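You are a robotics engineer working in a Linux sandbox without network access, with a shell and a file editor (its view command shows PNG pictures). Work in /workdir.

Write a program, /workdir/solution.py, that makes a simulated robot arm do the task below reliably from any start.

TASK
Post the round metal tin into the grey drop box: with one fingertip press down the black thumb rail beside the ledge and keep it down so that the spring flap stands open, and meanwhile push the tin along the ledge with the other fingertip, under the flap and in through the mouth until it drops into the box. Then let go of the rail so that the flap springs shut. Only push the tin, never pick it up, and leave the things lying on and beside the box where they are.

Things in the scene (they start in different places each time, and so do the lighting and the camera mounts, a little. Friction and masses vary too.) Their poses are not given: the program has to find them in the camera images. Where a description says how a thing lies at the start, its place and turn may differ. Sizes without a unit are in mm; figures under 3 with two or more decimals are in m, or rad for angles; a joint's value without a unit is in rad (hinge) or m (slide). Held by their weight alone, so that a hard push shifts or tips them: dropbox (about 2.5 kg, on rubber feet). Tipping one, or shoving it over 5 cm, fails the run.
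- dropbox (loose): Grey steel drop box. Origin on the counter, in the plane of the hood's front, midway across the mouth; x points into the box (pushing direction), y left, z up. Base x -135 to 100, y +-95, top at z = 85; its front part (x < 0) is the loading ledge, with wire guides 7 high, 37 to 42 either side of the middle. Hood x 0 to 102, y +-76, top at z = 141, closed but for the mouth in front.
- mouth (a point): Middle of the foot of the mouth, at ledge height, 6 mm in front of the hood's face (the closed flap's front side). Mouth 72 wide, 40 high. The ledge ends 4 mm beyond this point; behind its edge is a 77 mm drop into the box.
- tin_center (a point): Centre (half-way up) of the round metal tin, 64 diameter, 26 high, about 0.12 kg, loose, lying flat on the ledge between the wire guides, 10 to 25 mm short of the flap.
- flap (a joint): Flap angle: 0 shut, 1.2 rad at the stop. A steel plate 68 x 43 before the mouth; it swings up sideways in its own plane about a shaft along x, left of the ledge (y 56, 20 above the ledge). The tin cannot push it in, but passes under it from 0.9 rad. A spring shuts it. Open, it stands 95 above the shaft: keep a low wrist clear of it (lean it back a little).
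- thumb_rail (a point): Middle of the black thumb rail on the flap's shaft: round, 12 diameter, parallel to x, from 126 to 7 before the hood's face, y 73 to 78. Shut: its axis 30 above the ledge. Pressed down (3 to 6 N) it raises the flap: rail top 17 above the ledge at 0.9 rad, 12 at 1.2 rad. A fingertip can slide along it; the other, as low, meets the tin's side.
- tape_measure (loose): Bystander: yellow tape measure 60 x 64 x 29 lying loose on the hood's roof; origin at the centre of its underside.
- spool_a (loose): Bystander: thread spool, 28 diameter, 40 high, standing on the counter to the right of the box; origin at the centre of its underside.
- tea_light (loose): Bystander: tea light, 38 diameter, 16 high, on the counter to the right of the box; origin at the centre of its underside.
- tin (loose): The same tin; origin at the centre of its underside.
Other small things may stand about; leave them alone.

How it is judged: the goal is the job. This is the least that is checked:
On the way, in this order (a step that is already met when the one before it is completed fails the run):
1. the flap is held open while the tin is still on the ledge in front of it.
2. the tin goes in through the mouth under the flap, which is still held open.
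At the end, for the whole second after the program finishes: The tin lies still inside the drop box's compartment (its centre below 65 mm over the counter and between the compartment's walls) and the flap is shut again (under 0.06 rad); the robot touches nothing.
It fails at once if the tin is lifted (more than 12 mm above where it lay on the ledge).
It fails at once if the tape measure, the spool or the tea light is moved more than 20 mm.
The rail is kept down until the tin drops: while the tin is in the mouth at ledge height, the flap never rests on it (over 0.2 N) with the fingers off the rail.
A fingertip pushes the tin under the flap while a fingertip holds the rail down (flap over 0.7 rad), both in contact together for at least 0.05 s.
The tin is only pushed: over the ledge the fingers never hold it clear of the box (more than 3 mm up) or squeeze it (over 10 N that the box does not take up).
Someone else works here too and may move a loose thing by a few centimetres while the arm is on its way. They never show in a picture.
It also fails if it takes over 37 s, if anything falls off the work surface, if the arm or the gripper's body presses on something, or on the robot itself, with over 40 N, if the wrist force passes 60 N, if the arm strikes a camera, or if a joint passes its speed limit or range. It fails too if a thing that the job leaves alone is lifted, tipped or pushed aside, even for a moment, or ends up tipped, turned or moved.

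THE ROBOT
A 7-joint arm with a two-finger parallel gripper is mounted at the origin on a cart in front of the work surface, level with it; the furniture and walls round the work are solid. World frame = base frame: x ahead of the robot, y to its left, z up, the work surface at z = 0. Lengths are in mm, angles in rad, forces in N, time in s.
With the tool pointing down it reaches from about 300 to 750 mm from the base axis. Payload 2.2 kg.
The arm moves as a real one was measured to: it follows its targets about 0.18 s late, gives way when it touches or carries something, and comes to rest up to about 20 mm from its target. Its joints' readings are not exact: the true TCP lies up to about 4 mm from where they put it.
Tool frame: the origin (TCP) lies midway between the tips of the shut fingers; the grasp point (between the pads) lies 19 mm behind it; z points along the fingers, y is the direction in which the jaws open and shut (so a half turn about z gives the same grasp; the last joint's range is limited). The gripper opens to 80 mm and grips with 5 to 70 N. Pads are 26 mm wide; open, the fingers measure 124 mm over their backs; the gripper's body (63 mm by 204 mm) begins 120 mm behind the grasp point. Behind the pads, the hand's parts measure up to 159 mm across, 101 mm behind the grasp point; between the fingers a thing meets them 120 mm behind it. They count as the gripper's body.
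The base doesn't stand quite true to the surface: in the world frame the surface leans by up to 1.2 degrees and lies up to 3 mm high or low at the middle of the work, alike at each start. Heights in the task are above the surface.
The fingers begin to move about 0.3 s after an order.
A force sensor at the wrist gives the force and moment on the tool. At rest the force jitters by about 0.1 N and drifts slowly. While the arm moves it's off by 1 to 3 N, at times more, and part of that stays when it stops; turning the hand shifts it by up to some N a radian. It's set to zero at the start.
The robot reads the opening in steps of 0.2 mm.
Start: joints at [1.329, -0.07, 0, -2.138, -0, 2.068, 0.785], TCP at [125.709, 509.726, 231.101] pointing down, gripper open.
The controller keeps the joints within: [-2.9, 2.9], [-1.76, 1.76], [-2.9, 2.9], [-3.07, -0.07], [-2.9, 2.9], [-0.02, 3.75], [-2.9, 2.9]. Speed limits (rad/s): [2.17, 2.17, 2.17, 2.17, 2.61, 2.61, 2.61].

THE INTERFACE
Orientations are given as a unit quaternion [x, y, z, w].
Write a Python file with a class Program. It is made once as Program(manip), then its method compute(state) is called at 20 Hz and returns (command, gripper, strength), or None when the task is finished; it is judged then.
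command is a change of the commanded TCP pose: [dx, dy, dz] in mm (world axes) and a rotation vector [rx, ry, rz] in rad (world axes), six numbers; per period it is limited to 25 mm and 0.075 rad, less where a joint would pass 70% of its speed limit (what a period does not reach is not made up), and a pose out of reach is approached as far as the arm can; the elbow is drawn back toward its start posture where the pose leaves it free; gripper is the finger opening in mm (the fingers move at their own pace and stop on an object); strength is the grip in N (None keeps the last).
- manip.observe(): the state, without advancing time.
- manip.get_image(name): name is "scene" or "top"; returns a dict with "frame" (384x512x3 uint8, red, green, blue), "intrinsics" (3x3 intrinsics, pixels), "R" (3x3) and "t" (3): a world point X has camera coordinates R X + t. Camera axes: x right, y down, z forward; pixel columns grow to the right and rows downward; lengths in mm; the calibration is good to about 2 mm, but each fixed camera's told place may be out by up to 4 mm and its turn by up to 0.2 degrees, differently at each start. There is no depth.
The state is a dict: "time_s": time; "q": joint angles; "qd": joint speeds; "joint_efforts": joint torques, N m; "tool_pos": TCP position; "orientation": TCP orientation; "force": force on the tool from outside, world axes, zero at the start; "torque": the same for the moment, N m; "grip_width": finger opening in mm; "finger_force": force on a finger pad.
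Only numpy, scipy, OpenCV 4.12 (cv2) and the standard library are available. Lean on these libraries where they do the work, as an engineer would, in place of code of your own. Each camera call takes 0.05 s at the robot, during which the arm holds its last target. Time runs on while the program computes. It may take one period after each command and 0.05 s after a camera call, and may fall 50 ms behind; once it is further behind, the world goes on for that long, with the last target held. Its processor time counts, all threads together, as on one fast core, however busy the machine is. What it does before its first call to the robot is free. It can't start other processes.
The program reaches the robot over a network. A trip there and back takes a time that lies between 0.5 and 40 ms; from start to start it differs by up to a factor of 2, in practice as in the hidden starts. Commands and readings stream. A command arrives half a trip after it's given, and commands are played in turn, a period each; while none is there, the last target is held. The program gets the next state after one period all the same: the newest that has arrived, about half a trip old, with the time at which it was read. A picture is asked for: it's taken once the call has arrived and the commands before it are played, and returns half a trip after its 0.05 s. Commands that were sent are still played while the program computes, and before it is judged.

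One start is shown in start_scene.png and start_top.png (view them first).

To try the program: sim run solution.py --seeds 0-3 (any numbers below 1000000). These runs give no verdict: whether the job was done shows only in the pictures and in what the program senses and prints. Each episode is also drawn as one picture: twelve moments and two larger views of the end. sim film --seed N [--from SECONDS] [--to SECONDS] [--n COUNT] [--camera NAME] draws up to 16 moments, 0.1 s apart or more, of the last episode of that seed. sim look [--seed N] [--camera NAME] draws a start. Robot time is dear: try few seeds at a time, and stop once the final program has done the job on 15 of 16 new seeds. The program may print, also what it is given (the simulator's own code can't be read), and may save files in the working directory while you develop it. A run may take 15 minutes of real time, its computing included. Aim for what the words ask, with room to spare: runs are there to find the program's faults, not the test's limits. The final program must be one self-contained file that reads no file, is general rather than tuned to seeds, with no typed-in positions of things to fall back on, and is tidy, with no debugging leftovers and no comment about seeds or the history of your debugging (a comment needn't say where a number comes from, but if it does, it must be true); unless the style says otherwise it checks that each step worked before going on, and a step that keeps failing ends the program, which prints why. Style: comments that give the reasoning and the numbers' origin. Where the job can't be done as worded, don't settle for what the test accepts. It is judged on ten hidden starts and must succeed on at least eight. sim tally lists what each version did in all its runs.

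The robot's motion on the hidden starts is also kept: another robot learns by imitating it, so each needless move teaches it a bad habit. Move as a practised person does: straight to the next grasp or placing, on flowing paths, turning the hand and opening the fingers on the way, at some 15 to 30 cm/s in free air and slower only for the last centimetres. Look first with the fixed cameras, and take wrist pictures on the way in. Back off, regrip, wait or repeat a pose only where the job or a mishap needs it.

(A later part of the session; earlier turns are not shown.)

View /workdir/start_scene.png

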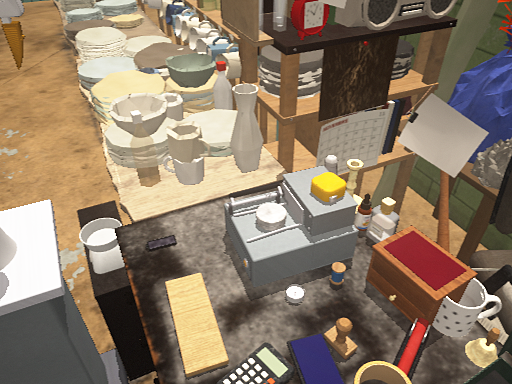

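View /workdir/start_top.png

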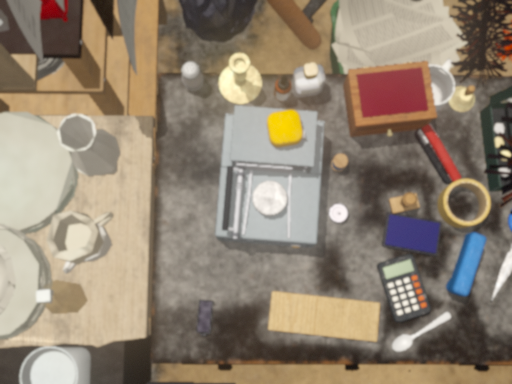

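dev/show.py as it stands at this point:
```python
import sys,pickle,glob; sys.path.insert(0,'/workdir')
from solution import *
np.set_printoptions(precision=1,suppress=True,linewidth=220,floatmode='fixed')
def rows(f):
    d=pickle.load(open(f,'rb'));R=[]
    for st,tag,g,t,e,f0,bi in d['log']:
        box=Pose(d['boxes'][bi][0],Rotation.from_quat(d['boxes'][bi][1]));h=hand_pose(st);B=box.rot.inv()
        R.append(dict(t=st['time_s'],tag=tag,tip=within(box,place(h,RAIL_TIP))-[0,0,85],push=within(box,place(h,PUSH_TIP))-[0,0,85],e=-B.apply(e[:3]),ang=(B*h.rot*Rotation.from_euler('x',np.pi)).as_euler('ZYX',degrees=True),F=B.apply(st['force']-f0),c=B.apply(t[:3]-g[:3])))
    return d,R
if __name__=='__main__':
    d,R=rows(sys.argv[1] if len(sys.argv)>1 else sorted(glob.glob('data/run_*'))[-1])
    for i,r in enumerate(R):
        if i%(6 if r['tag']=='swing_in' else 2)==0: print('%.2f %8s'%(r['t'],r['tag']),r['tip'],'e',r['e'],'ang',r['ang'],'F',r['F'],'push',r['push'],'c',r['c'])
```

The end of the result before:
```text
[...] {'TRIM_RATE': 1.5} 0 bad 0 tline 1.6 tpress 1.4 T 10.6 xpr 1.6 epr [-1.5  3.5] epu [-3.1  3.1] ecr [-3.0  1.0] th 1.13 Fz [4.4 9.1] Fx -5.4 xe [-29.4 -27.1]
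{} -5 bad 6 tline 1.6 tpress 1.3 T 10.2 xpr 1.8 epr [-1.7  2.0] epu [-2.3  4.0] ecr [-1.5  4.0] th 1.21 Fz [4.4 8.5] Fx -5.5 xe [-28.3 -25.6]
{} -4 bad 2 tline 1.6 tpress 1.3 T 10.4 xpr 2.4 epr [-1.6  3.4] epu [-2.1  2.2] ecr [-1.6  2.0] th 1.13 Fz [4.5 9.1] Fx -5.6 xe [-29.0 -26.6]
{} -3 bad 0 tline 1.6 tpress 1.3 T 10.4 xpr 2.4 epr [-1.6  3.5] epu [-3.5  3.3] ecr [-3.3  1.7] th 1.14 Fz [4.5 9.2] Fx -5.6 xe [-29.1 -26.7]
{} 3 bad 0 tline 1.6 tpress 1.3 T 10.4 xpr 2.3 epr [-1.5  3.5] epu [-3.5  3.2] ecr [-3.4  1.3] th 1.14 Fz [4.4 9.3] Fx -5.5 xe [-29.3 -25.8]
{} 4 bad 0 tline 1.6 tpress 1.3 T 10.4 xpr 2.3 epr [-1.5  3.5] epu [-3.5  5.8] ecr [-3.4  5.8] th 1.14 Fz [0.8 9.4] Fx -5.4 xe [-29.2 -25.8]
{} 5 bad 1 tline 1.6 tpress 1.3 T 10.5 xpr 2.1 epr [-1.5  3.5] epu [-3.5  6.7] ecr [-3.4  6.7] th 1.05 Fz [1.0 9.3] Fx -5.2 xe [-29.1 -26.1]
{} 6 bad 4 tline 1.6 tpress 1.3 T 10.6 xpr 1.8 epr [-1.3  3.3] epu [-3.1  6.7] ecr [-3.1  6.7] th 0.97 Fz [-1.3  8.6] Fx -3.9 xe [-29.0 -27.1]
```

```bash
cd /workdir; cat > dev/extra.py <<'E'
    def let_go(s):
        v = s.look('scene'); v.shift = s.scene_shift
        yield from super().let_go()
E
cat solution.py dev/logtail.py dev/extra.py > dev/logged.py; sim run dev/logged.py --seeds 2-4; for f in $(ls data/run_* | tail -3); do echo $f; python3 dev/show.py $f | grep -v swing_in | awk '$2!="line_up" || NR%2==0' | grep -v let_go; done
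```

```text
seed 2: ran (11.95 s, 0.06 s of it while the program computed)
  peaks (forces smoothed over 0.04 s; joint_speed as a share of its limit): {'wrist_N': 5.19, 'joint_speed': 0.28}
  printed:
    box [ 637.9 -271.    -2.9] [-26.4  -0.9   0.1] pre [[0.0, 0.0], [0.0, 0.0]] post [[2.7, -1.2], [-1.1, 0.2]] x0 -95.0
    box [ 638.4 -279.8    2.1] [-26.6  -1.3  -0.2] pre [[-1.9, -0.4], [-2.4, -0.1]] post [[-1.8, -0.5], [-2.6, -0.1]] x0 -95.0
    The tin is in the box and the flap is shut.
    ((array([1.625, 0.125]), np.float32(0.74923456)), (array([-102.,   -7.]), np.float32(0.38266125)))
    /workdir/data/run_1799216003_2007.pkl
seed 3: ran (12.12 s, 0.12 s of it while the program computed)
  peaks (forces smoothed over 0.04 s; joint_speed as a share of its limit): {'wrist_N': 5.45, 'joint_speed': 0.29}
  printed:
    box [ 610.9 -269.9   -6.4] [-13.6  -0.8  -0.3] pre [[0.0, 0.0], [0.0, 0.0]] post [[2.5, 0.7], [-1.3, -1.6]] x0 -103.0
    box [ 611.1 -272.6    1.8] [-13.9  -1.   -0.3] pre [[1.0, 1.6], [-1.0, 0.6]] post [[1.1, 1.5], [-1.2, 0.6]] x0 -102.0
    The tin is in the box and the flap is shut.
    ((array([ 0.75 , -0.125]), np.float32(0.726267)), (array([-108.,   -5.]), np.float32(0.22261308)))
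    /workdir/data/run_1799216001_2005.pkl
seed 4: ran (11.78 s, 0.12 s of it while the program computed)
  peaks (forces smoothed over 0.04 s; joint_speed as a share of its limit): {'wrist_N': 5.56, 'joint_speed': 0.29}
  printed:
    box [ 649.2 -223.1   -7.6] [-26.8  -1.2  -0.2] pre [[0.0, 0.0], [0.0, 0.0]] post [[0.0, 1.1], [-0.7, -2.7]] x0 -95.0
    box [ 652.6 -226.3    1.7] [-27.2  -1.5  -0.2] pre [[-1.5, 3.8], [-2.4, 0.2]] post [[-1.4, 3.7], [-2.5, 0.2]] x0 -95.0
    The tin is in the box and the flap is shut.
    ((array([0.75 , 0.125]), np.float32(0.87632734)), (array([-96.,   8.]), np.float32(0.340176)))
    /workdir/data/run_1799216001_2003.pkl
seed 2 drawn, picture: /workdir/pics/film_18_2.png
seed 3 drawn, picture: /workdir/pics/film_18_3.png
seed 4 drawn, picture: /workdir/pics/film_18_4.png
3 run
data/run_1799216001_2003.pkl
4.10   settle [-70.9  71.9  65.7] e [-0.5 -1.7  0.7] ang [-28.9 -21.9  -0.4] F [ 0.5  0.5 -0.8] push [-96.8   0.6  71.0] c [6.9 1.4 3.7]
4.20  line_up [-72.8  70.2  55.6] e [ 0.4 -1.3  0.5] ang [-29.1 -21.7  -0.5] F [ 0.6  0.7 -0.5] push [-98.9  -1.1  61.0] c [6.5 1.3 3.8]
4.62  line_up [-72.0  71.1  55.9] e [ 0.5 -0.3  0.7] ang [-29.4 -21.7  -0.4] F [ 0.1  1.1 -0.2] push [-98.4  -0.1  61.2] c [ 2.5 -0.8  3.3]
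4.82  line_up [-72.3  71.6  55.8] e [0.0 0.2 1.0] ang [-29.5 -21.0  -0.2] F [0.1 1.1 0.2] push [-98.7   0.3  60.7] c [ 3.9 -1.0  2.6]
5.02  line_up [-72.7  70.0  54.3] e [-1.1 -1.1  1.9] ang [-29.8 -17.9  -0.2] F [-0.1  1.4 -0.3] push [-99.3  -1.2  58.6] c [ 4.4 -0.2  2.1]
5.22  line_up [-71.7  68.1  51.6] e [-0.9 -2.8  2.7] ang [-29.9 -13.1  -0.3] F [ 0.5  1.2 -0.1] push [-98.1  -3.2  55.0] c [5.0 1.5 1.4]
5.42  line_up [-70.4  67.7  47.7] e [-0.4 -3.1  2.4] ang [-29.9  -7.8  -0.4] F [-0.1  1.1 -0.1] push [-96.6  -3.8  49.9] c [3.4 3.5 1.5]
5.62  line_up [-69.1  68.7  43.5] e [ 0.2 -1.9  1.2] ang [-29.7  -3.1  -0.2] F [ 0.4  1.1 -0.0] push [-95.1  -2.9  44.5] c [0.8 4.8 2.2]
5.72    press [-68.3  69.1  41.8] e [ 0.9 -1.5  0.3] ang [-29.7  -1.7  -0.1] F [ 0.2 -0.3  0.4] push [-94.1  -2.6  42.3] c [2.0 4.8 1.7]
5.82    press [-67.6  69.5  40.6] e [ 1.5 -1.1 -0.5] ang [-29.6  -0.9  -0.0] F [-0.1 -0.5  0.1] push [-93.4  -2.1  40.8] c [4.9 5.3 0.5]
5.92    press [-67.2  70.0  39.7] e [ 1.9 -0.5 -0.6] ang [-29.6  -0.7   0.0] F [-0.3 -0.4 -0.1] push [-93.0  -1.6  39.8] c [ 2.9  4.1 -1.7]
6.02    press [-68.0  71.2  38.6] e [ 1.2  0.6 -0.0] ang [-29.5  -0.6   0.0] F [-0.3  0.1  0.0] push [-93.6  -0.4  38.7] c [-0.3  2.2 -7.0]
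6.12    press [-69.0  72.0  36.5] e [0.3 1.3 0.4] ang [-29.4  -0.5  -0.1] F [-0.3 -0.0  0.1] push [-94.5   0.3  36.7] c [-1.3  1.0 -7.3]
6.22    press [-69.7  72.3  32.8] e [-0.4  1.2 -0.8] ang [-29.4  -0.3  -0.2] F [0.4 1.3 3.0] push [-95.1   0.6  33.2] c [-1.9 -0.6 -7.3]
6.32    press [-69.6  73.7  30.3] e [-0.3  2.1 -0.9] ang [-29.3  -0.3  -0.2] F [-0.1  1.0  3.1] push [-95.0   1.9  30.7] c [-2.3 -1.8 -7.2]
6.42    press [-69.6  74.7  28.4] e [-0.4  2.6 -0.4] ang [-29.4  -0.3  -0.2] F [0.2 1.3 2.9] push [-95.2   3.0  28.8] c [-2.3 -2.4 -7.0]
6.52    press [-69.6  75.1  26.6] e [-0.5  2.5  0.1] ang [-29.5  -0.2  -0.2] F [-0.2  2.0  3.1] push [-95.3   3.4  26.9] c [-2.3 -3.1 -6.8]
6.62    press [-69.7  75.5  24.6] e [-0.6  2.4  0.5] ang [-29.6  -0.2  -0.2] F [-0.3  2.1  3.1] push [-95.4   3.8  24.9] c [-2.2 -3.9 -6.7]
6.72    press [-69.7  75.6  22.6] e [-0.6  2.3  0.9] ang [-29.6  -0.2  -0.1] F [-0.2  2.6  2.8] push [-95.4   3.9  22.8] c [-2.1 -4.7 -6.7]
6.82    press [-69.7  75.3  20.3] e [-0.6  2.1  1.0] ang [-29.7  -0.1  -0.1] F [-0.3  2.8  2.6] push [-95.5   3.7  20.5] c [-2.0 -5.3 -6.7]
6.92    press [-69.7  74.2  17.7] e [-0.7  1.5  0.8] ang [-29.8  -0.1  -0.1] F [-0.2  2.6  3.0] push [-95.7   2.7  17.9] c [-1.9 -5.5 -6.6]
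7.02     push [-69.7  72.9  15.2] e [-0.7  0.5  0.6] ang [-29.9  -0.0  -0.1] F [-0.2  2.4  2.8] push [-95.8   1.4  15.3] c [ 0.4 -5.3 -6.4]
7.12     push [-69.6  71.7  12.6] e [-0.7 -0.3  0.5] ang [-30.0   0.0  -0.1] F [-0.3  2.2  2.4] push [-95.9   0.2  12.8] c [ 6.8 -4.2 -4.4]
7.22     push [-69.4  71.0  10.3] e [-0.9 -0.6  0.2] ang [-30.1   0.1  -0.1] F [-0.8  1.8  2.9] push [-95.8  -0.4  10.4] c [ 5.0 -4.6 -3.0]
7.32     push [-68.5  70.4   9.2] e [-1.3 -1.0  0.1] ang [-30.2   0.1  -0.1] F [-2.2  1.5  3.4] push [-94.9  -1.0   9.4] c [ 6.7 -4.4 -2.7]
7.42     push [-65.5  70.0   9.4] e [-1.1 -1.3  0.4] ang [-30.3   0.0  -0.0] F [-3.0  0.8  2.9] push [-92.1  -1.3   9.4] c [ 8.1 -4.0 -2.4]
7.52     push [-60.9  69.6  10.1] e [-0.7 -1.7  1.1] ang [-30.4  -0.0   0.1] F [-3.2  0.0  3.1] push [-87.6  -1.7  10.1] c [ 8.4 -3.1 -2.3]
7.62     push [-55.8  69.3  10.8] e [-0.2 -2.1  1.6] ang [-29.9  -0.1   0.2] F [-2.9  0.3  3.4] push [-82.0  -2.1  10.5] c [ 8.2 -2.6 -2.4]
7.72     push [-50.7  69.1  10.9] e [ 0.3 -2.4  1.7] ang [-29.5  -0.1   0.3] F [-2.8 -0.1  3.4] push [-76.3  -2.6  10.6] c [ 7.3 -2.0 -2.7]
7.82     push [-46.2  69.0  10.7] e [ 0.4 -2.4  1.6] ang [-29.0  -0.1   0.3] F [-2.6 -0.4  3.4] push [-71.2  -2.8  10.4] c [ 6.4 -1.2 -3.0]
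7.92     push [-42.7  69.3  10.5] e [-0.3 -2.2  1.4] ang [-28.4   0.0   0.2] F [-3.5 -0.1  4.0] push [-66.9  -2.9  10.2] c [ 6.3 -0.9 -3.7]
8.02     push [-39.6  69.8  10.5] e [-1.2 -1.7  1.4] ang [-27.7   0.1   0.2] F [-3.6 -0.9  4.2] push [-62.9  -2.7  10.2] c [ 6.4 -0.2 -4.0]
8.12     push [-36.4  70.3  10.5] e [-1.7 -1.2  1.3] ang [-26.7   0.2   0.2] F [-3.3 -1.0  3.6] push [-58.5  -2.6  10.1] c [ 6.3  0.4 -3.6]
8.22     push [-33.3  71.0  10.2] e [-1.8 -0.4  1.1] ang [-25.3   0.1   0.2] F [-3.5 -0.8  4.0] push [-53.6  -2.3   9.9] c [ 6.0  0.4 -4.1]
8.32     push [-30.5  71.7  10.1] e [-1.7  0.3  1.0] ang [-23.7   0.1   0.2] F [-3.4 -0.3  4.1] push [-48.7  -2.2   9.8] c [ 5.8 -0.1 -4.4]
8.42     push [-28.4  72.2   9.9] e [-1.7  0.8  0.8] ang [-21.7   0.0   0.2] F [-4.0 -0.9  4.0] push [-44.0  -2.4   9.7] c [ 6.2 -0.0 -4.2]
8.52     push [-26.9  72.3   9.6] e [-1.6  0.9  0.5] ang [-19.6   0.0   0.2] F [-4.0 -0.9  4.1] push [-39.8  -2.7   9.4] c [ 6.5 -0.2 -4.3]
8.62     push [-26.0  72.3   9.4] e [-1.6  0.9  0.3] ang [-17.4   0.0   0.1] F [-3.6 -0.8  4.4] push [-36.1  -3.2   9.2] c [ 6.5 -0.1 -4.9]
8.72     push [-25.2  72.4   9.5] e [-1.3  1.1  0.4] ang [-15.5  -0.0   0.2] F [-4.0 -0.2  4.1] push [-32.6  -3.3   9.3] c [ 6.6 -0.6 -4.8]
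8.82     push [-23.6  72.7   9.5] e [-1.1  1.4  0.4] ang [-14.4  -0.0   0.2] F [-3.5 -0.3  4.0] push [-29.7  -3.2   9.2] c [-8.0 -1.5 -4.8]
8.92     push [-22.5  72.8   9.1] e [-0.7  1.4 -0.0] ang [-14.0  -0.0   0.2] F [-2.2 -0.2  3.9] push [-28.1  -3.1   8.8] c [-7.8 -1.9 -4.6]
9.02     push [-23.3  72.7   8.4] e [-0.8  1.3 -0.7] ang [-14.0   0.1   0.1] F [-0.2 -0.2  5.1] push [-28.8  -3.2   8.2] c [-8.1 -2.4 -5.9]
9.12     push [-23.3  72.6   8.4] e [ 0.8  1.2 -0.6] ang [-13.9   0.0   0.1] F [-0.2 -0.2  5.0] push [-28.7  -3.4   8.3] c [-8.2 -2.6 -6.4]
data/run_1799216001_2005.pkl
4.22   settle [-84.1  74.4  63.9] e [-7.0  0.3 -1.3] ang [-29.0 -21.5  -0.1] F [ 0.7 -0.8 -0.4] push [-109.9    3.0   68.7] c [1.2 1.7 1.6]
4.32  line_up [-83.6  73.0  55.1] e [-5.8 -0.1 -0.8] ang [-29.2 -21.4  -0.0] F [ 0.1 -0.8 -0.4] push [-109.7    1.6   59.9] c [1.5 2.0 1.6]
4.73  line_up [-82.6  73.4  55.5] e [-5.4  0.7 -0.6] ang [-29.2 -21.5  -0.0] F [-0.4 -0.4 -0.3] push [-108.6    2.0   60.4] c [ 4.3 -2.7  3.4]
4.93  line_up [-78.9  72.7  57.6] e [-2.0  0.2  2.0] ang [-29.7 -21.2   0.1] F [-0.3 -0.3 -0.5] push [-105.5    1.5   62.2] c [ 7.0 -2.1  2.4]
5.13  line_up [-76.2  71.3  56.2] e [ 0.3 -0.7  3.1] ang [-30.0 -18.2  -0.2] F [ 0.2 -0.3 -0.3] push [-103.1    0.2   60.5] c [ 7.7 -2.3  1.6]
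5.33  line_up [-75.6  70.1  52.4] e [ 0.7 -1.4  3.1] ang [-30.0 -13.3  -0.4] F [ 0.1 -0.3 -0.0] push [-102.2   -1.1   55.8] c [ 8.3 -1.3  0.8]
5.53  line_up [-75.1  68.8  48.2] e [ 1.1 -2.3  2.7] ang [-29.9  -8.0  -0.4] F [-0.0 -0.3 -0.3] push [-101.4   -2.6   50.5] c [6.4 0.9 1.1]
5.73  line_up [-74.5  68.8  44.0] e [ 1.6 -1.9  1.6] ang [-29.8  -3.2  -0.2] F [ 0.1 -0.6  0.3] push [-100.5   -2.7   45.0] c [3.3 3.2 2.1]
5.83    press [-73.8  69.0  42.2] e [ 2.3 -1.6  0.7] ang [-29.7  -1.7  -0.1] F [ 0.2 -0.0 -0.3] push [-99.7  -2.5  42.7] c [4.3 3.0 1.8]
5.93    press [-73.3  69.3  40.7] e [ 2.8 -1.2 -0.4] ang [-29.6  -0.9  -0.0] F [-0.1  0.4 -0.3] push [-99.1  -2.3  40.9] c [6.7 2.4 0.3]
6.03    press [-72.8  69.7  39.7] e [ 3.3 -0.8 -0.6] ang [-29.7  -0.7   0.0] F [-0.2  0.3 -0.1] push [-98.6  -1.9  39.8] c [ 3.6  2.5 -2.1]
6.13    press [-73.2  70.5  38.6] e [ 3.0 -0.1 -0.0] ang [-29.6  -0.6   0.1] F [-0.4  0.4 -0.2] push [-98.9  -1.1  38.7] c [-0.8  2.4 -7.4]
6.23    press [-73.8  71.1  36.9] e [2.3 0.4 0.7] ang [-29.6  -0.4   0.0] F [-0.5  0.1  0.5] push [-99.5  -0.6  36.9] c [-2.6  2.4 -7.8]
6.33    press [-75.1  71.4  33.2] e [ 1.1  0.4 -0.6] ang [-29.6  -0.1  -0.1] F [0.7 1.0 2.0] push [-100.8   -0.2   33.3] c [-2.9  1.7 -7.6]
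6.43    press [-75.0  73.0  30.6] e [ 1.2  1.4 -0.8] ang [-29.4  -0.1  -0.0] F [0.8 1.2 2.5] push [-100.5    1.3   30.7] c [-3.2  0.8 -7.3]
6.53    press [-75.1  74.2  28.5] e [ 1.2  2.0 -0.5] ang [-29.3  -0.1  -0.0] F [0.6 1.3 2.6] push [-100.5    2.4   28.6] c [-3.5  0.1 -7.0]
6.63    press [-75.2  74.6  26.6] e [ 1.0  2.0 -0.0] ang [-29.4  -0.1   0.0] F [1.0 2.1 2.9] push [-100.7    2.9   26.6] c [-3.7 -0.9 -6.9]
6.73    press [-75.3  75.2  24.7] e [0.8 2.1 0.5] ang [-29.6  -0.1   0.0] F [0.9 2.0 2.8] push [-101.1    3.6   24.7] c [-3.9 -1.6 -6.7]
6.83    press [-75.3  75.5  22.8] e [0.7 2.2 0.9] ang [-29.8  -0.1   0.0] F [0.5 1.9 2.6] push [-101.3    3.9   22.7] c [-4.1 -2.3 -6.7]
6.93    press [-75.5  75.4  20.7] e [0.5 2.3 1.2] ang [-29.8  -0.1   0.1] F [0.9 2.4 2.6] push [-101.5    3.8   20.6] c [-4.2 -3.2 -6.6]
7.03    press [-75.6  75.2  18.3] e [0.3 2.4 1.3] ang [-29.8  -0.0   0.1] F [0.9 2.0 2.6] push [-101.7    3.6   18.3] c [-4.4 -3.9 -6.6]
7.13    press [-75.9  74.5  15.9] e [0.1 2.2 1.3] ang [-29.9   0.0   0.1] F [1.0 2.3 2.0] push [-102.0    3.0   15.8] c [-4.5 -4.7 -6.7]
7.23     push [-76.1  73.7  13.4] e [-0.2  1.8  1.2] ang [-30.0   0.0   0.1] F [1.2 2.3 2.4] push [-102.3    2.2   13.3] c [-0.5 -6.2 -5.7]
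7.33     push [-76.1  72.9  11.0] e [-0.3  1.3  0.8] ang [-30.1   0.1   0.1] F [0.4 2.0 2.7] push [-102.4    1.5   10.9] c [ 2.0 -6.6 -4.0]
7.43     push [-76.1  72.3   9.5] e [-1.1  0.9  0.3] ang [-30.1   0.1   0.0] F [0.2 2.1 2.1] push [-102.5    0.9    9.4] c [ 0.2 -6.4 -3.4]
7.53     push [-74.3  71.9   9.3] e [-1.3  0.5  0.3] ang [-30.2   0.1   0.1] F [-1.5  1.8  2.9] push [-100.7    0.5    9.2] c [ 2.2 -6.4 -3.0]
7.63     push [-72.9  71.5   9.1] e [-3.4  0.2  0.1] ang [-30.2   0.2   0.0] F [-2.9  1.7  3.1] push [-99.4   0.2   9.0] c [ 4.4 -6.4 -2.4]
7.73     push [-69.2  70.8   9.6] e [-4.3 -0.6  0.6] ang [-30.2   0.2  -0.0] F [-2.6  0.7  3.0] push [-95.7  -0.6   9.6] c [ 5.4 -6.3 -2.4]
7.83     push [-63.6  69.7  10.2] e [-3.6 -1.7  1.2] ang [-30.1   0.1   0.0] F [-2.7  0.3  2.9] push [-90.0  -1.7  10.2] c [ 5.9 -5.8 -2.5]
7.93     push [-57.8  69.2  10.5] e [-2.4 -2.2  1.5] ang [-29.9  -0.1   0.0] F [-3.2  0.6  3.5] push [-83.8  -2.4  10.5] c [ 6.2 -5.3 -2.6]
8.03     push [-52.8  69.1  10.4] e [-1.8 -2.4  1.3] ang [-29.1  -0.1   0.0] F [-3.0  0.0  3.5] push [-78.0  -2.8  10.3] c [ 6.2 -4.5 -2.8]
8.13     push [-48.3  69.0  10.3] e [-1.5 -2.5  1.2] ang [-28.5  -0.1   0.0] F [-3.3 -0.4  3.4] push [-72.6  -3.1  10.2] c [ 6.2 -3.8 -2.9]
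8.23     push [-44.0  69.3  10.2] e [-1.3 -2.3  1.2] ang [-27.7  -0.1   0.0] F [-3.4  0.2  3.6] push [-67.4  -3.2  10.2] c [ 6.2 -3.3 -3.0]
8.33     push [-40.2  69.5  10.1] e [-1.3 -2.0  1.1] ang [-26.8  -0.1  -0.0] F [-3.0 -0.2  3.5] push [-62.4  -3.3  10.2] c [ 5.8 -2.8 -3.4]
8.43     push [-36.6  69.9  10.1] e [-1.3 -1.5  1.1] ang [-25.7  -0.1  -0.0] F [-3.1 -0.3  3.9] push [-57.5  -3.3  10.1] c [ 5.3 -2.2 -4.1]
8.53     push [-33.6  70.3   9.9] e [-1.4 -1.1  0.9] ang [-24.4  -0.1  -0.0] F [-3.2 -0.3  3.6] push [-52.7  -3.4  10.0] c [ 5.3 -1.9 -3.7]
8.63     push [-31.2  70.6   9.6] e [-1.7 -0.8  0.7] ang [-22.7  -0.1  -0.1] F [-3.5  0.0  3.9] push [-48.2  -3.6   9.7] c [ 5.2 -1.7 -4.0]
8.73     push [-29.1  70.8   9.6] e [-1.8 -0.6  0.6] ang [-20.9  -0.0  -0.0] F [-3.5  0.2  3.6] push [-43.7  -3.9   9.6] c [ 5.3 -1.6 -3.9]
8.83     push [-27.5  71.0   9.5] e [-1.8 -0.4  0.6] ang [-18.9  -0.0  -0.0] F [-3.9  0.0  4.3] push [-39.5  -4.2   9.6] c [ 5.6 -1.4 -4.4]
8.93     push [-26.7  70.9   9.4] e [-1.9 -0.4  0.4] ang [-17.0   0.0  -0.0] F [-3.2 -0.1  4.0] push [-36.1  -4.6   9.4] c [ 5.7 -1.0 -4.6]
9.03     push [-25.6  71.1   9.4] e [-1.7 -0.3  0.4] ang [-15.2   0.0   0.0] F [-3.4  0.5  3.8] push [-32.7  -4.7   9.4] c [ 5.5 -1.0 -4.5]
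9.13     push [-23.8  71.5   9.4] e [-1.3  0.1  0.3] ang [-14.3  -0.0   0.1] F [-3.2  0.0  3.6] push [-29.8  -4.4   9.3] c [-8.5 -0.1 -4.2]
9.23     push [-22.3  71.9   9.0] e [-0.7  0.6 -0.0] ang [-14.1  -0.0   0.1] F [-2.1 -0.1  3.7] push [-27.9  -4.0   8.9] c [-8.3 -0.0 -4.1]
9.33     push [-23.1  71.8   8.5] e [-0.7  0.4 -0.5] ang [-13.9   0.0   0.0] F [-0.5 -0.1  5.0] push [-28.5  -4.1   8.4] c [-8.8 -0.0 -5.9]
9.43     push [-23.2  71.8   8.6] e [ 1.0  0.4 -0.4] ang [-13.8   0.0   0.0] F [-0.6 -0.0  4.5] push [-28.4  -4.1   8.5] c [-8.6 -0.1 -5.6]
data/run_1799216003_2007.pkl
4.31   settle [-70.6  70.4  65.1] e [-1.4 -1.9  0.7] ang [-29.3 -21.9  -0.3] F [ 0.2 -0.5 -0.1] push [-96.8  -0.9  70.3] c [6.7 0.5 3.9]
4.41  line_up [-72.3  75.4  60.6] e [ 0.2 -1.0  0.9] ang [-29.4 -21.5  -0.3] F [ 0.0 -0.3  0.1] push [-98.8   4.2  65.7] c [6.4 0.4 4.0]
4.77  line_up [-71.6  76.8  60.9] e [ 0.2 -0.3  1.0] ang [-29.6 -21.5  -0.1] F [-0.2  0.0  0.1] push [-98.2   5.6  65.8] c [ 2.7 -1.1  3.1]
4.97  line_up [-71.9  76.8  60.6] e [-0.2 -0.0  1.3] ang [-29.7 -20.9   0.0] F [-0.6 -0.2  0.0] push [-98.6   5.7  65.2] c [ 4.4 -1.2  2.3]
5.17  line_up [-72.4  74.7  58.4] e [-1.3 -1.0  2.2] ang [-30.0 -17.9  -0.1] F [-0.6 -0.3 -0.2] push [-99.2   3.6  62.5] c [ 5.0 -0.4  1.8]
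5.37  line_up [-71.6  71.7  54.5] e [-1.2 -2.4  2.9] ang [-30.0 -13.1  -0.2] F [-0.8  0.0 -0.2] push [-98.2   0.4  57.8] c [5.8 1.4 1.2]
5.57  line_up [-70.5  69.9  49.4] e [-0.7 -2.6  2.6] ang [-29.9  -7.9  -0.3] F [-0.8 -0.1  0.3] push [-96.8  -1.5  51.6] c [4.2 3.4 1.2]
5.77  line_up [-69.2  69.5  44.1] e [ 0.2 -1.6  1.3] ang [-29.8  -3.2  -0.2] F [ 0.2 -0.7  0.5] push [-95.1  -2.0  45.1] c [1.4 4.9 2.1]
5.87    press [-68.3  69.5  42.0] e [ 0.9 -1.3  0.3] ang [-29.7  -1.6  -0.1] F [-0.0 -0.5 -0.0] push [-94.1  -2.1  42.5] c [2.7 4.7 1.9]
5.97    press [-67.6  69.7  40.5] e [ 1.6 -1.0 -0.7] ang [-29.6  -0.8   0.0] F [-0.5  0.3 -0.1] push [-93.3  -2.0  40.6] c [5.6 4.2 0.5]
6.07    press [-67.0  70.0  39.5] e [ 2.2 -0.5 -0.8] ang [-29.6  -0.6   0.0] F [-0.3  0.3  0.1] push [-92.7  -1.6  39.6] c [ 3.2  2.9 -1.8]
6.17    press [-67.5  71.1  38.5] e [ 1.6  0.5 -0.1] ang [-29.5  -0.5   0.0] F [-0.5  0.4  0.0] push [-93.2  -0.5  38.6] c [-0.4  1.3 -7.1]
6.27    press [-68.3  72.0  36.8] e [0.9 1.2 0.6] ang [-29.5  -0.4  -0.0] F [-0.0 -0.0  0.2] push [-93.9   0.3  36.9] c [-1.7  0.3 -7.5]
6.37    press [-69.1  72.2  33.1] e [ 0.1  1.1 -0.5] ang [-29.4  -0.2  -0.2] F [-0.0  1.6  2.6] push [-94.6   0.5  33.4] c [-2.6 -1.1 -7.5]
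6.47    press [-69.0  73.6  30.6] e [ 0.3  2.0 -0.7] ang [-29.3  -0.2  -0.2] F [-0.3  1.8  2.9] push [-94.4   1.9  30.9] c [-2.6 -2.1 -7.3]
6.57    press [-69.1  74.7  28.5] e [ 0.1  2.6 -0.4] ang [-29.5  -0.1  -0.2] F [0.1 1.8 2.5] push [-94.7   3.0  28.7] c [-2.7 -2.6 -7.1]
6.67    press [-69.1  75.2  26.5] e [-0.0  2.6 -0.0] ang [-29.6  -0.1  -0.1] F [-0.2  1.9  2.5] push [-94.9   3.6  26.7] c [-2.7 -3.0 -6.9]
6.77    press [-69.3  75.6  24.5] e [-0.2  2.5  0.3] ang [-29.7  -0.1  -0.1] F [0.4 2.7 2.6] push [-95.1   4.0  24.6] c [-2.7 -4.1 -6.8]
6.87    press [-69.3  75.8  22.5] e [-0.2  2.5  0.8] ang [-29.7  -0.1  -0.0] F [0.1 2.7 3.2] push [-95.2   4.2  22.6] c [-2.7 -4.9 -6.8]
6.97    press [-69.3  75.5  20.4] e [-0.3  2.4  1.0] ang [-29.8  -0.0   0.0] F [-0.1  2.7  2.8] push [-95.3   4.0  20.4] c [-2.6 -5.3 -6.7]
7.07    press [-69.5  74.5  17.9] e [-0.5  1.8  0.9] ang [-29.9   0.0   0.0] F [-0.3  2.5  2.7] push [-95.6   3.0  17.9] c [-2.6 -5.6 -6.7]
7.17     push [-69.6  73.5  15.4] e [-0.7  1.2  0.8] ang [-30.0   0.1   0.0] F [-0.1  2.7  2.8] push [-95.8   2.0  15.3] c [-0.2 -5.8 -6.4]
7.27     push [-69.6  72.5  12.9] e [-0.8  0.6  0.7] ang [-30.1   0.1   0.0] F [-0.4  2.3  3.1] push [-95.9   1.1  12.9] c [ 6.1 -5.3 -4.4]
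7.37     push [-69.4  72.0  10.6] e [-0.9  0.4  0.4] ang [-30.1   0.1   0.0] F [-1.1  2.4  2.9] push [-95.8   0.6  10.5] c [ 4.6 -5.6 -2.9]
7.47     push [-68.7  71.5   9.5] e [-1.5  0.1  0.3] ang [-30.2   0.2   0.0] F [-2.3  1.8  2.7] push [-95.2   0.1   9.4] c [ 6.2 -5.5 -2.8]
7.57     push [-65.7  70.9   9.6] e [-1.4 -0.4  0.5] ang [-30.3   0.1   0.1] F [-2.9  1.0  3.3] push [-92.3  -0.4   9.4] c [ 7.4 -5.2 -2.5]
7.67     push [-61.4  70.2  10.2] e [-1.2 -1.1  1.1] ang [-30.3   0.0   0.2] F [-2.6  1.0  3.0] push [-88.0  -1.1  10.0] c [ 7.3 -4.9 -2.6]
7.77     push [-56.2  69.8  10.8] e [-0.7 -1.5  1.6] ang [-30.2  -0.1   0.2] F [-3.5  0.5  3.1] push [-82.7  -1.6  10.5] c [ 7.9 -4.3 -2.6]
7.87     push [-51.5  69.6  10.8] e [-0.5 -1.8  1.7] ang [-29.6  -0.1   0.2] F [-3.3  0.2  3.3] push [-77.2  -2.0  10.6] c [ 7.5 -3.7 -2.8]
7.97     push [-46.8  69.6  10.7] e [-0.2 -1.9  1.5] ang [-29.0  -0.1   0.2] F [-2.9  0.0  3.5] push [-71.8  -2.3  10.4] c [ 6.8 -3.1 -3.0]
8.07     push [-42.5  69.7  10.6] e [-0.2 -1.8  1.5] ang [-28.4  -0.1   0.2] F [-3.5  0.4  4.1] push [-66.7  -2.4  10.4] c [ 6.4 -3.0 -3.8]
8.17     push [-39.0  70.0  10.4] e [-0.6 -1.5  1.4] ang [-27.6  -0.1   0.1] F [-2.9 -0.3  3.6] push [-62.2  -2.5  10.3] c [ 5.7 -2.4 -3.9]
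8.27     push [-35.9  70.4  10.1] e [-1.1 -1.1  1.1] ang [-26.5  -0.1   0.0] F [-3.5 -0.0  3.6] push [-57.8  -2.6  10.1] c [ 6.0 -2.1 -3.6]
8.37     push [-33.2  70.6   9.8] e [-1.6 -0.9  0.8] ang [-25.2  -0.0  -0.0] F [-3.5 -0.0  4.0] push [-53.4  -2.8   9.8] c [ 5.6 -2.0 -4.0]
8.47     push [-30.5  70.8   9.8] e [-1.6 -0.6  0.9] ang [-23.6  -0.1  -0.0] F [-2.3 -0.1  3.7] push [-48.6  -3.1   9.9] c [ 4.5 -1.7 -4.0]
8.57     push [-28.2  71.1   9.8] e [-1.5 -0.3  0.8] ang [-21.7  -0.1  -0.0] F [-3.0 -0.1  3.7] push [-43.8  -3.4   9.8] c [ 4.7 -1.6 -4.0]
8.67     push [-27.1  71.1   9.6] e [-1.8 -0.3  0.6] ang [-19.6   0.0  -0.0] F [-3.4  0.2  4.2] push [-40.0  -3.9   9.6] c [ 5.0 -1.7 -4.3]
8.77     push [-26.4  71.2   9.6] e [-2.0 -0.2  0.6] ang [-17.5   0.0  -0.0] F [-3.5 -0.1  3.7] push [-36.6  -4.3   9.6] c [ 5.9 -1.2 -4.2]
8.87     push [-25.6  71.3   9.6] e [-1.7 -0.1  0.6] ang [-15.5   0.0   0.0] F [-3.4  0.2  4.3] push [-33.1  -4.5   9.6] c [ 5.5 -1.3 -4.9]
8.97     push [-23.9  71.6   9.7] e [-1.2  0.3  0.6] ang [-14.3  -0.0   0.1] F [-3.1  0.2  3.4] push [-29.9  -4.3   9.6] c [-7.8 -1.7 -4.2]
9.07     push [-22.3  71.9   9.3] e [-0.4  0.6  0.2] ang [-13.9  -0.0   0.2] F [-1.6  0.0  3.9] push [-27.7  -4.0   9.1] c [-7.9 -1.7 -4.7]
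9.17     push [-23.1  71.7   8.7] e [-0.5  0.3 -0.4] ang [-13.8   0.0   0.1] F [-0.5 -0.1  4.5] push [-28.3  -4.2   8.6] c [-8.0 -1.8 -5.6]
9.27     push [-23.1  71.8   8.6] e [ 1.1  0.4 -0.4] ang [-13.8   0.0   0.1] F [-0.5 -0.1  4.6] push [-28.3  -4.2   8.6] c [-8.2 -1.9 -6.0]
```

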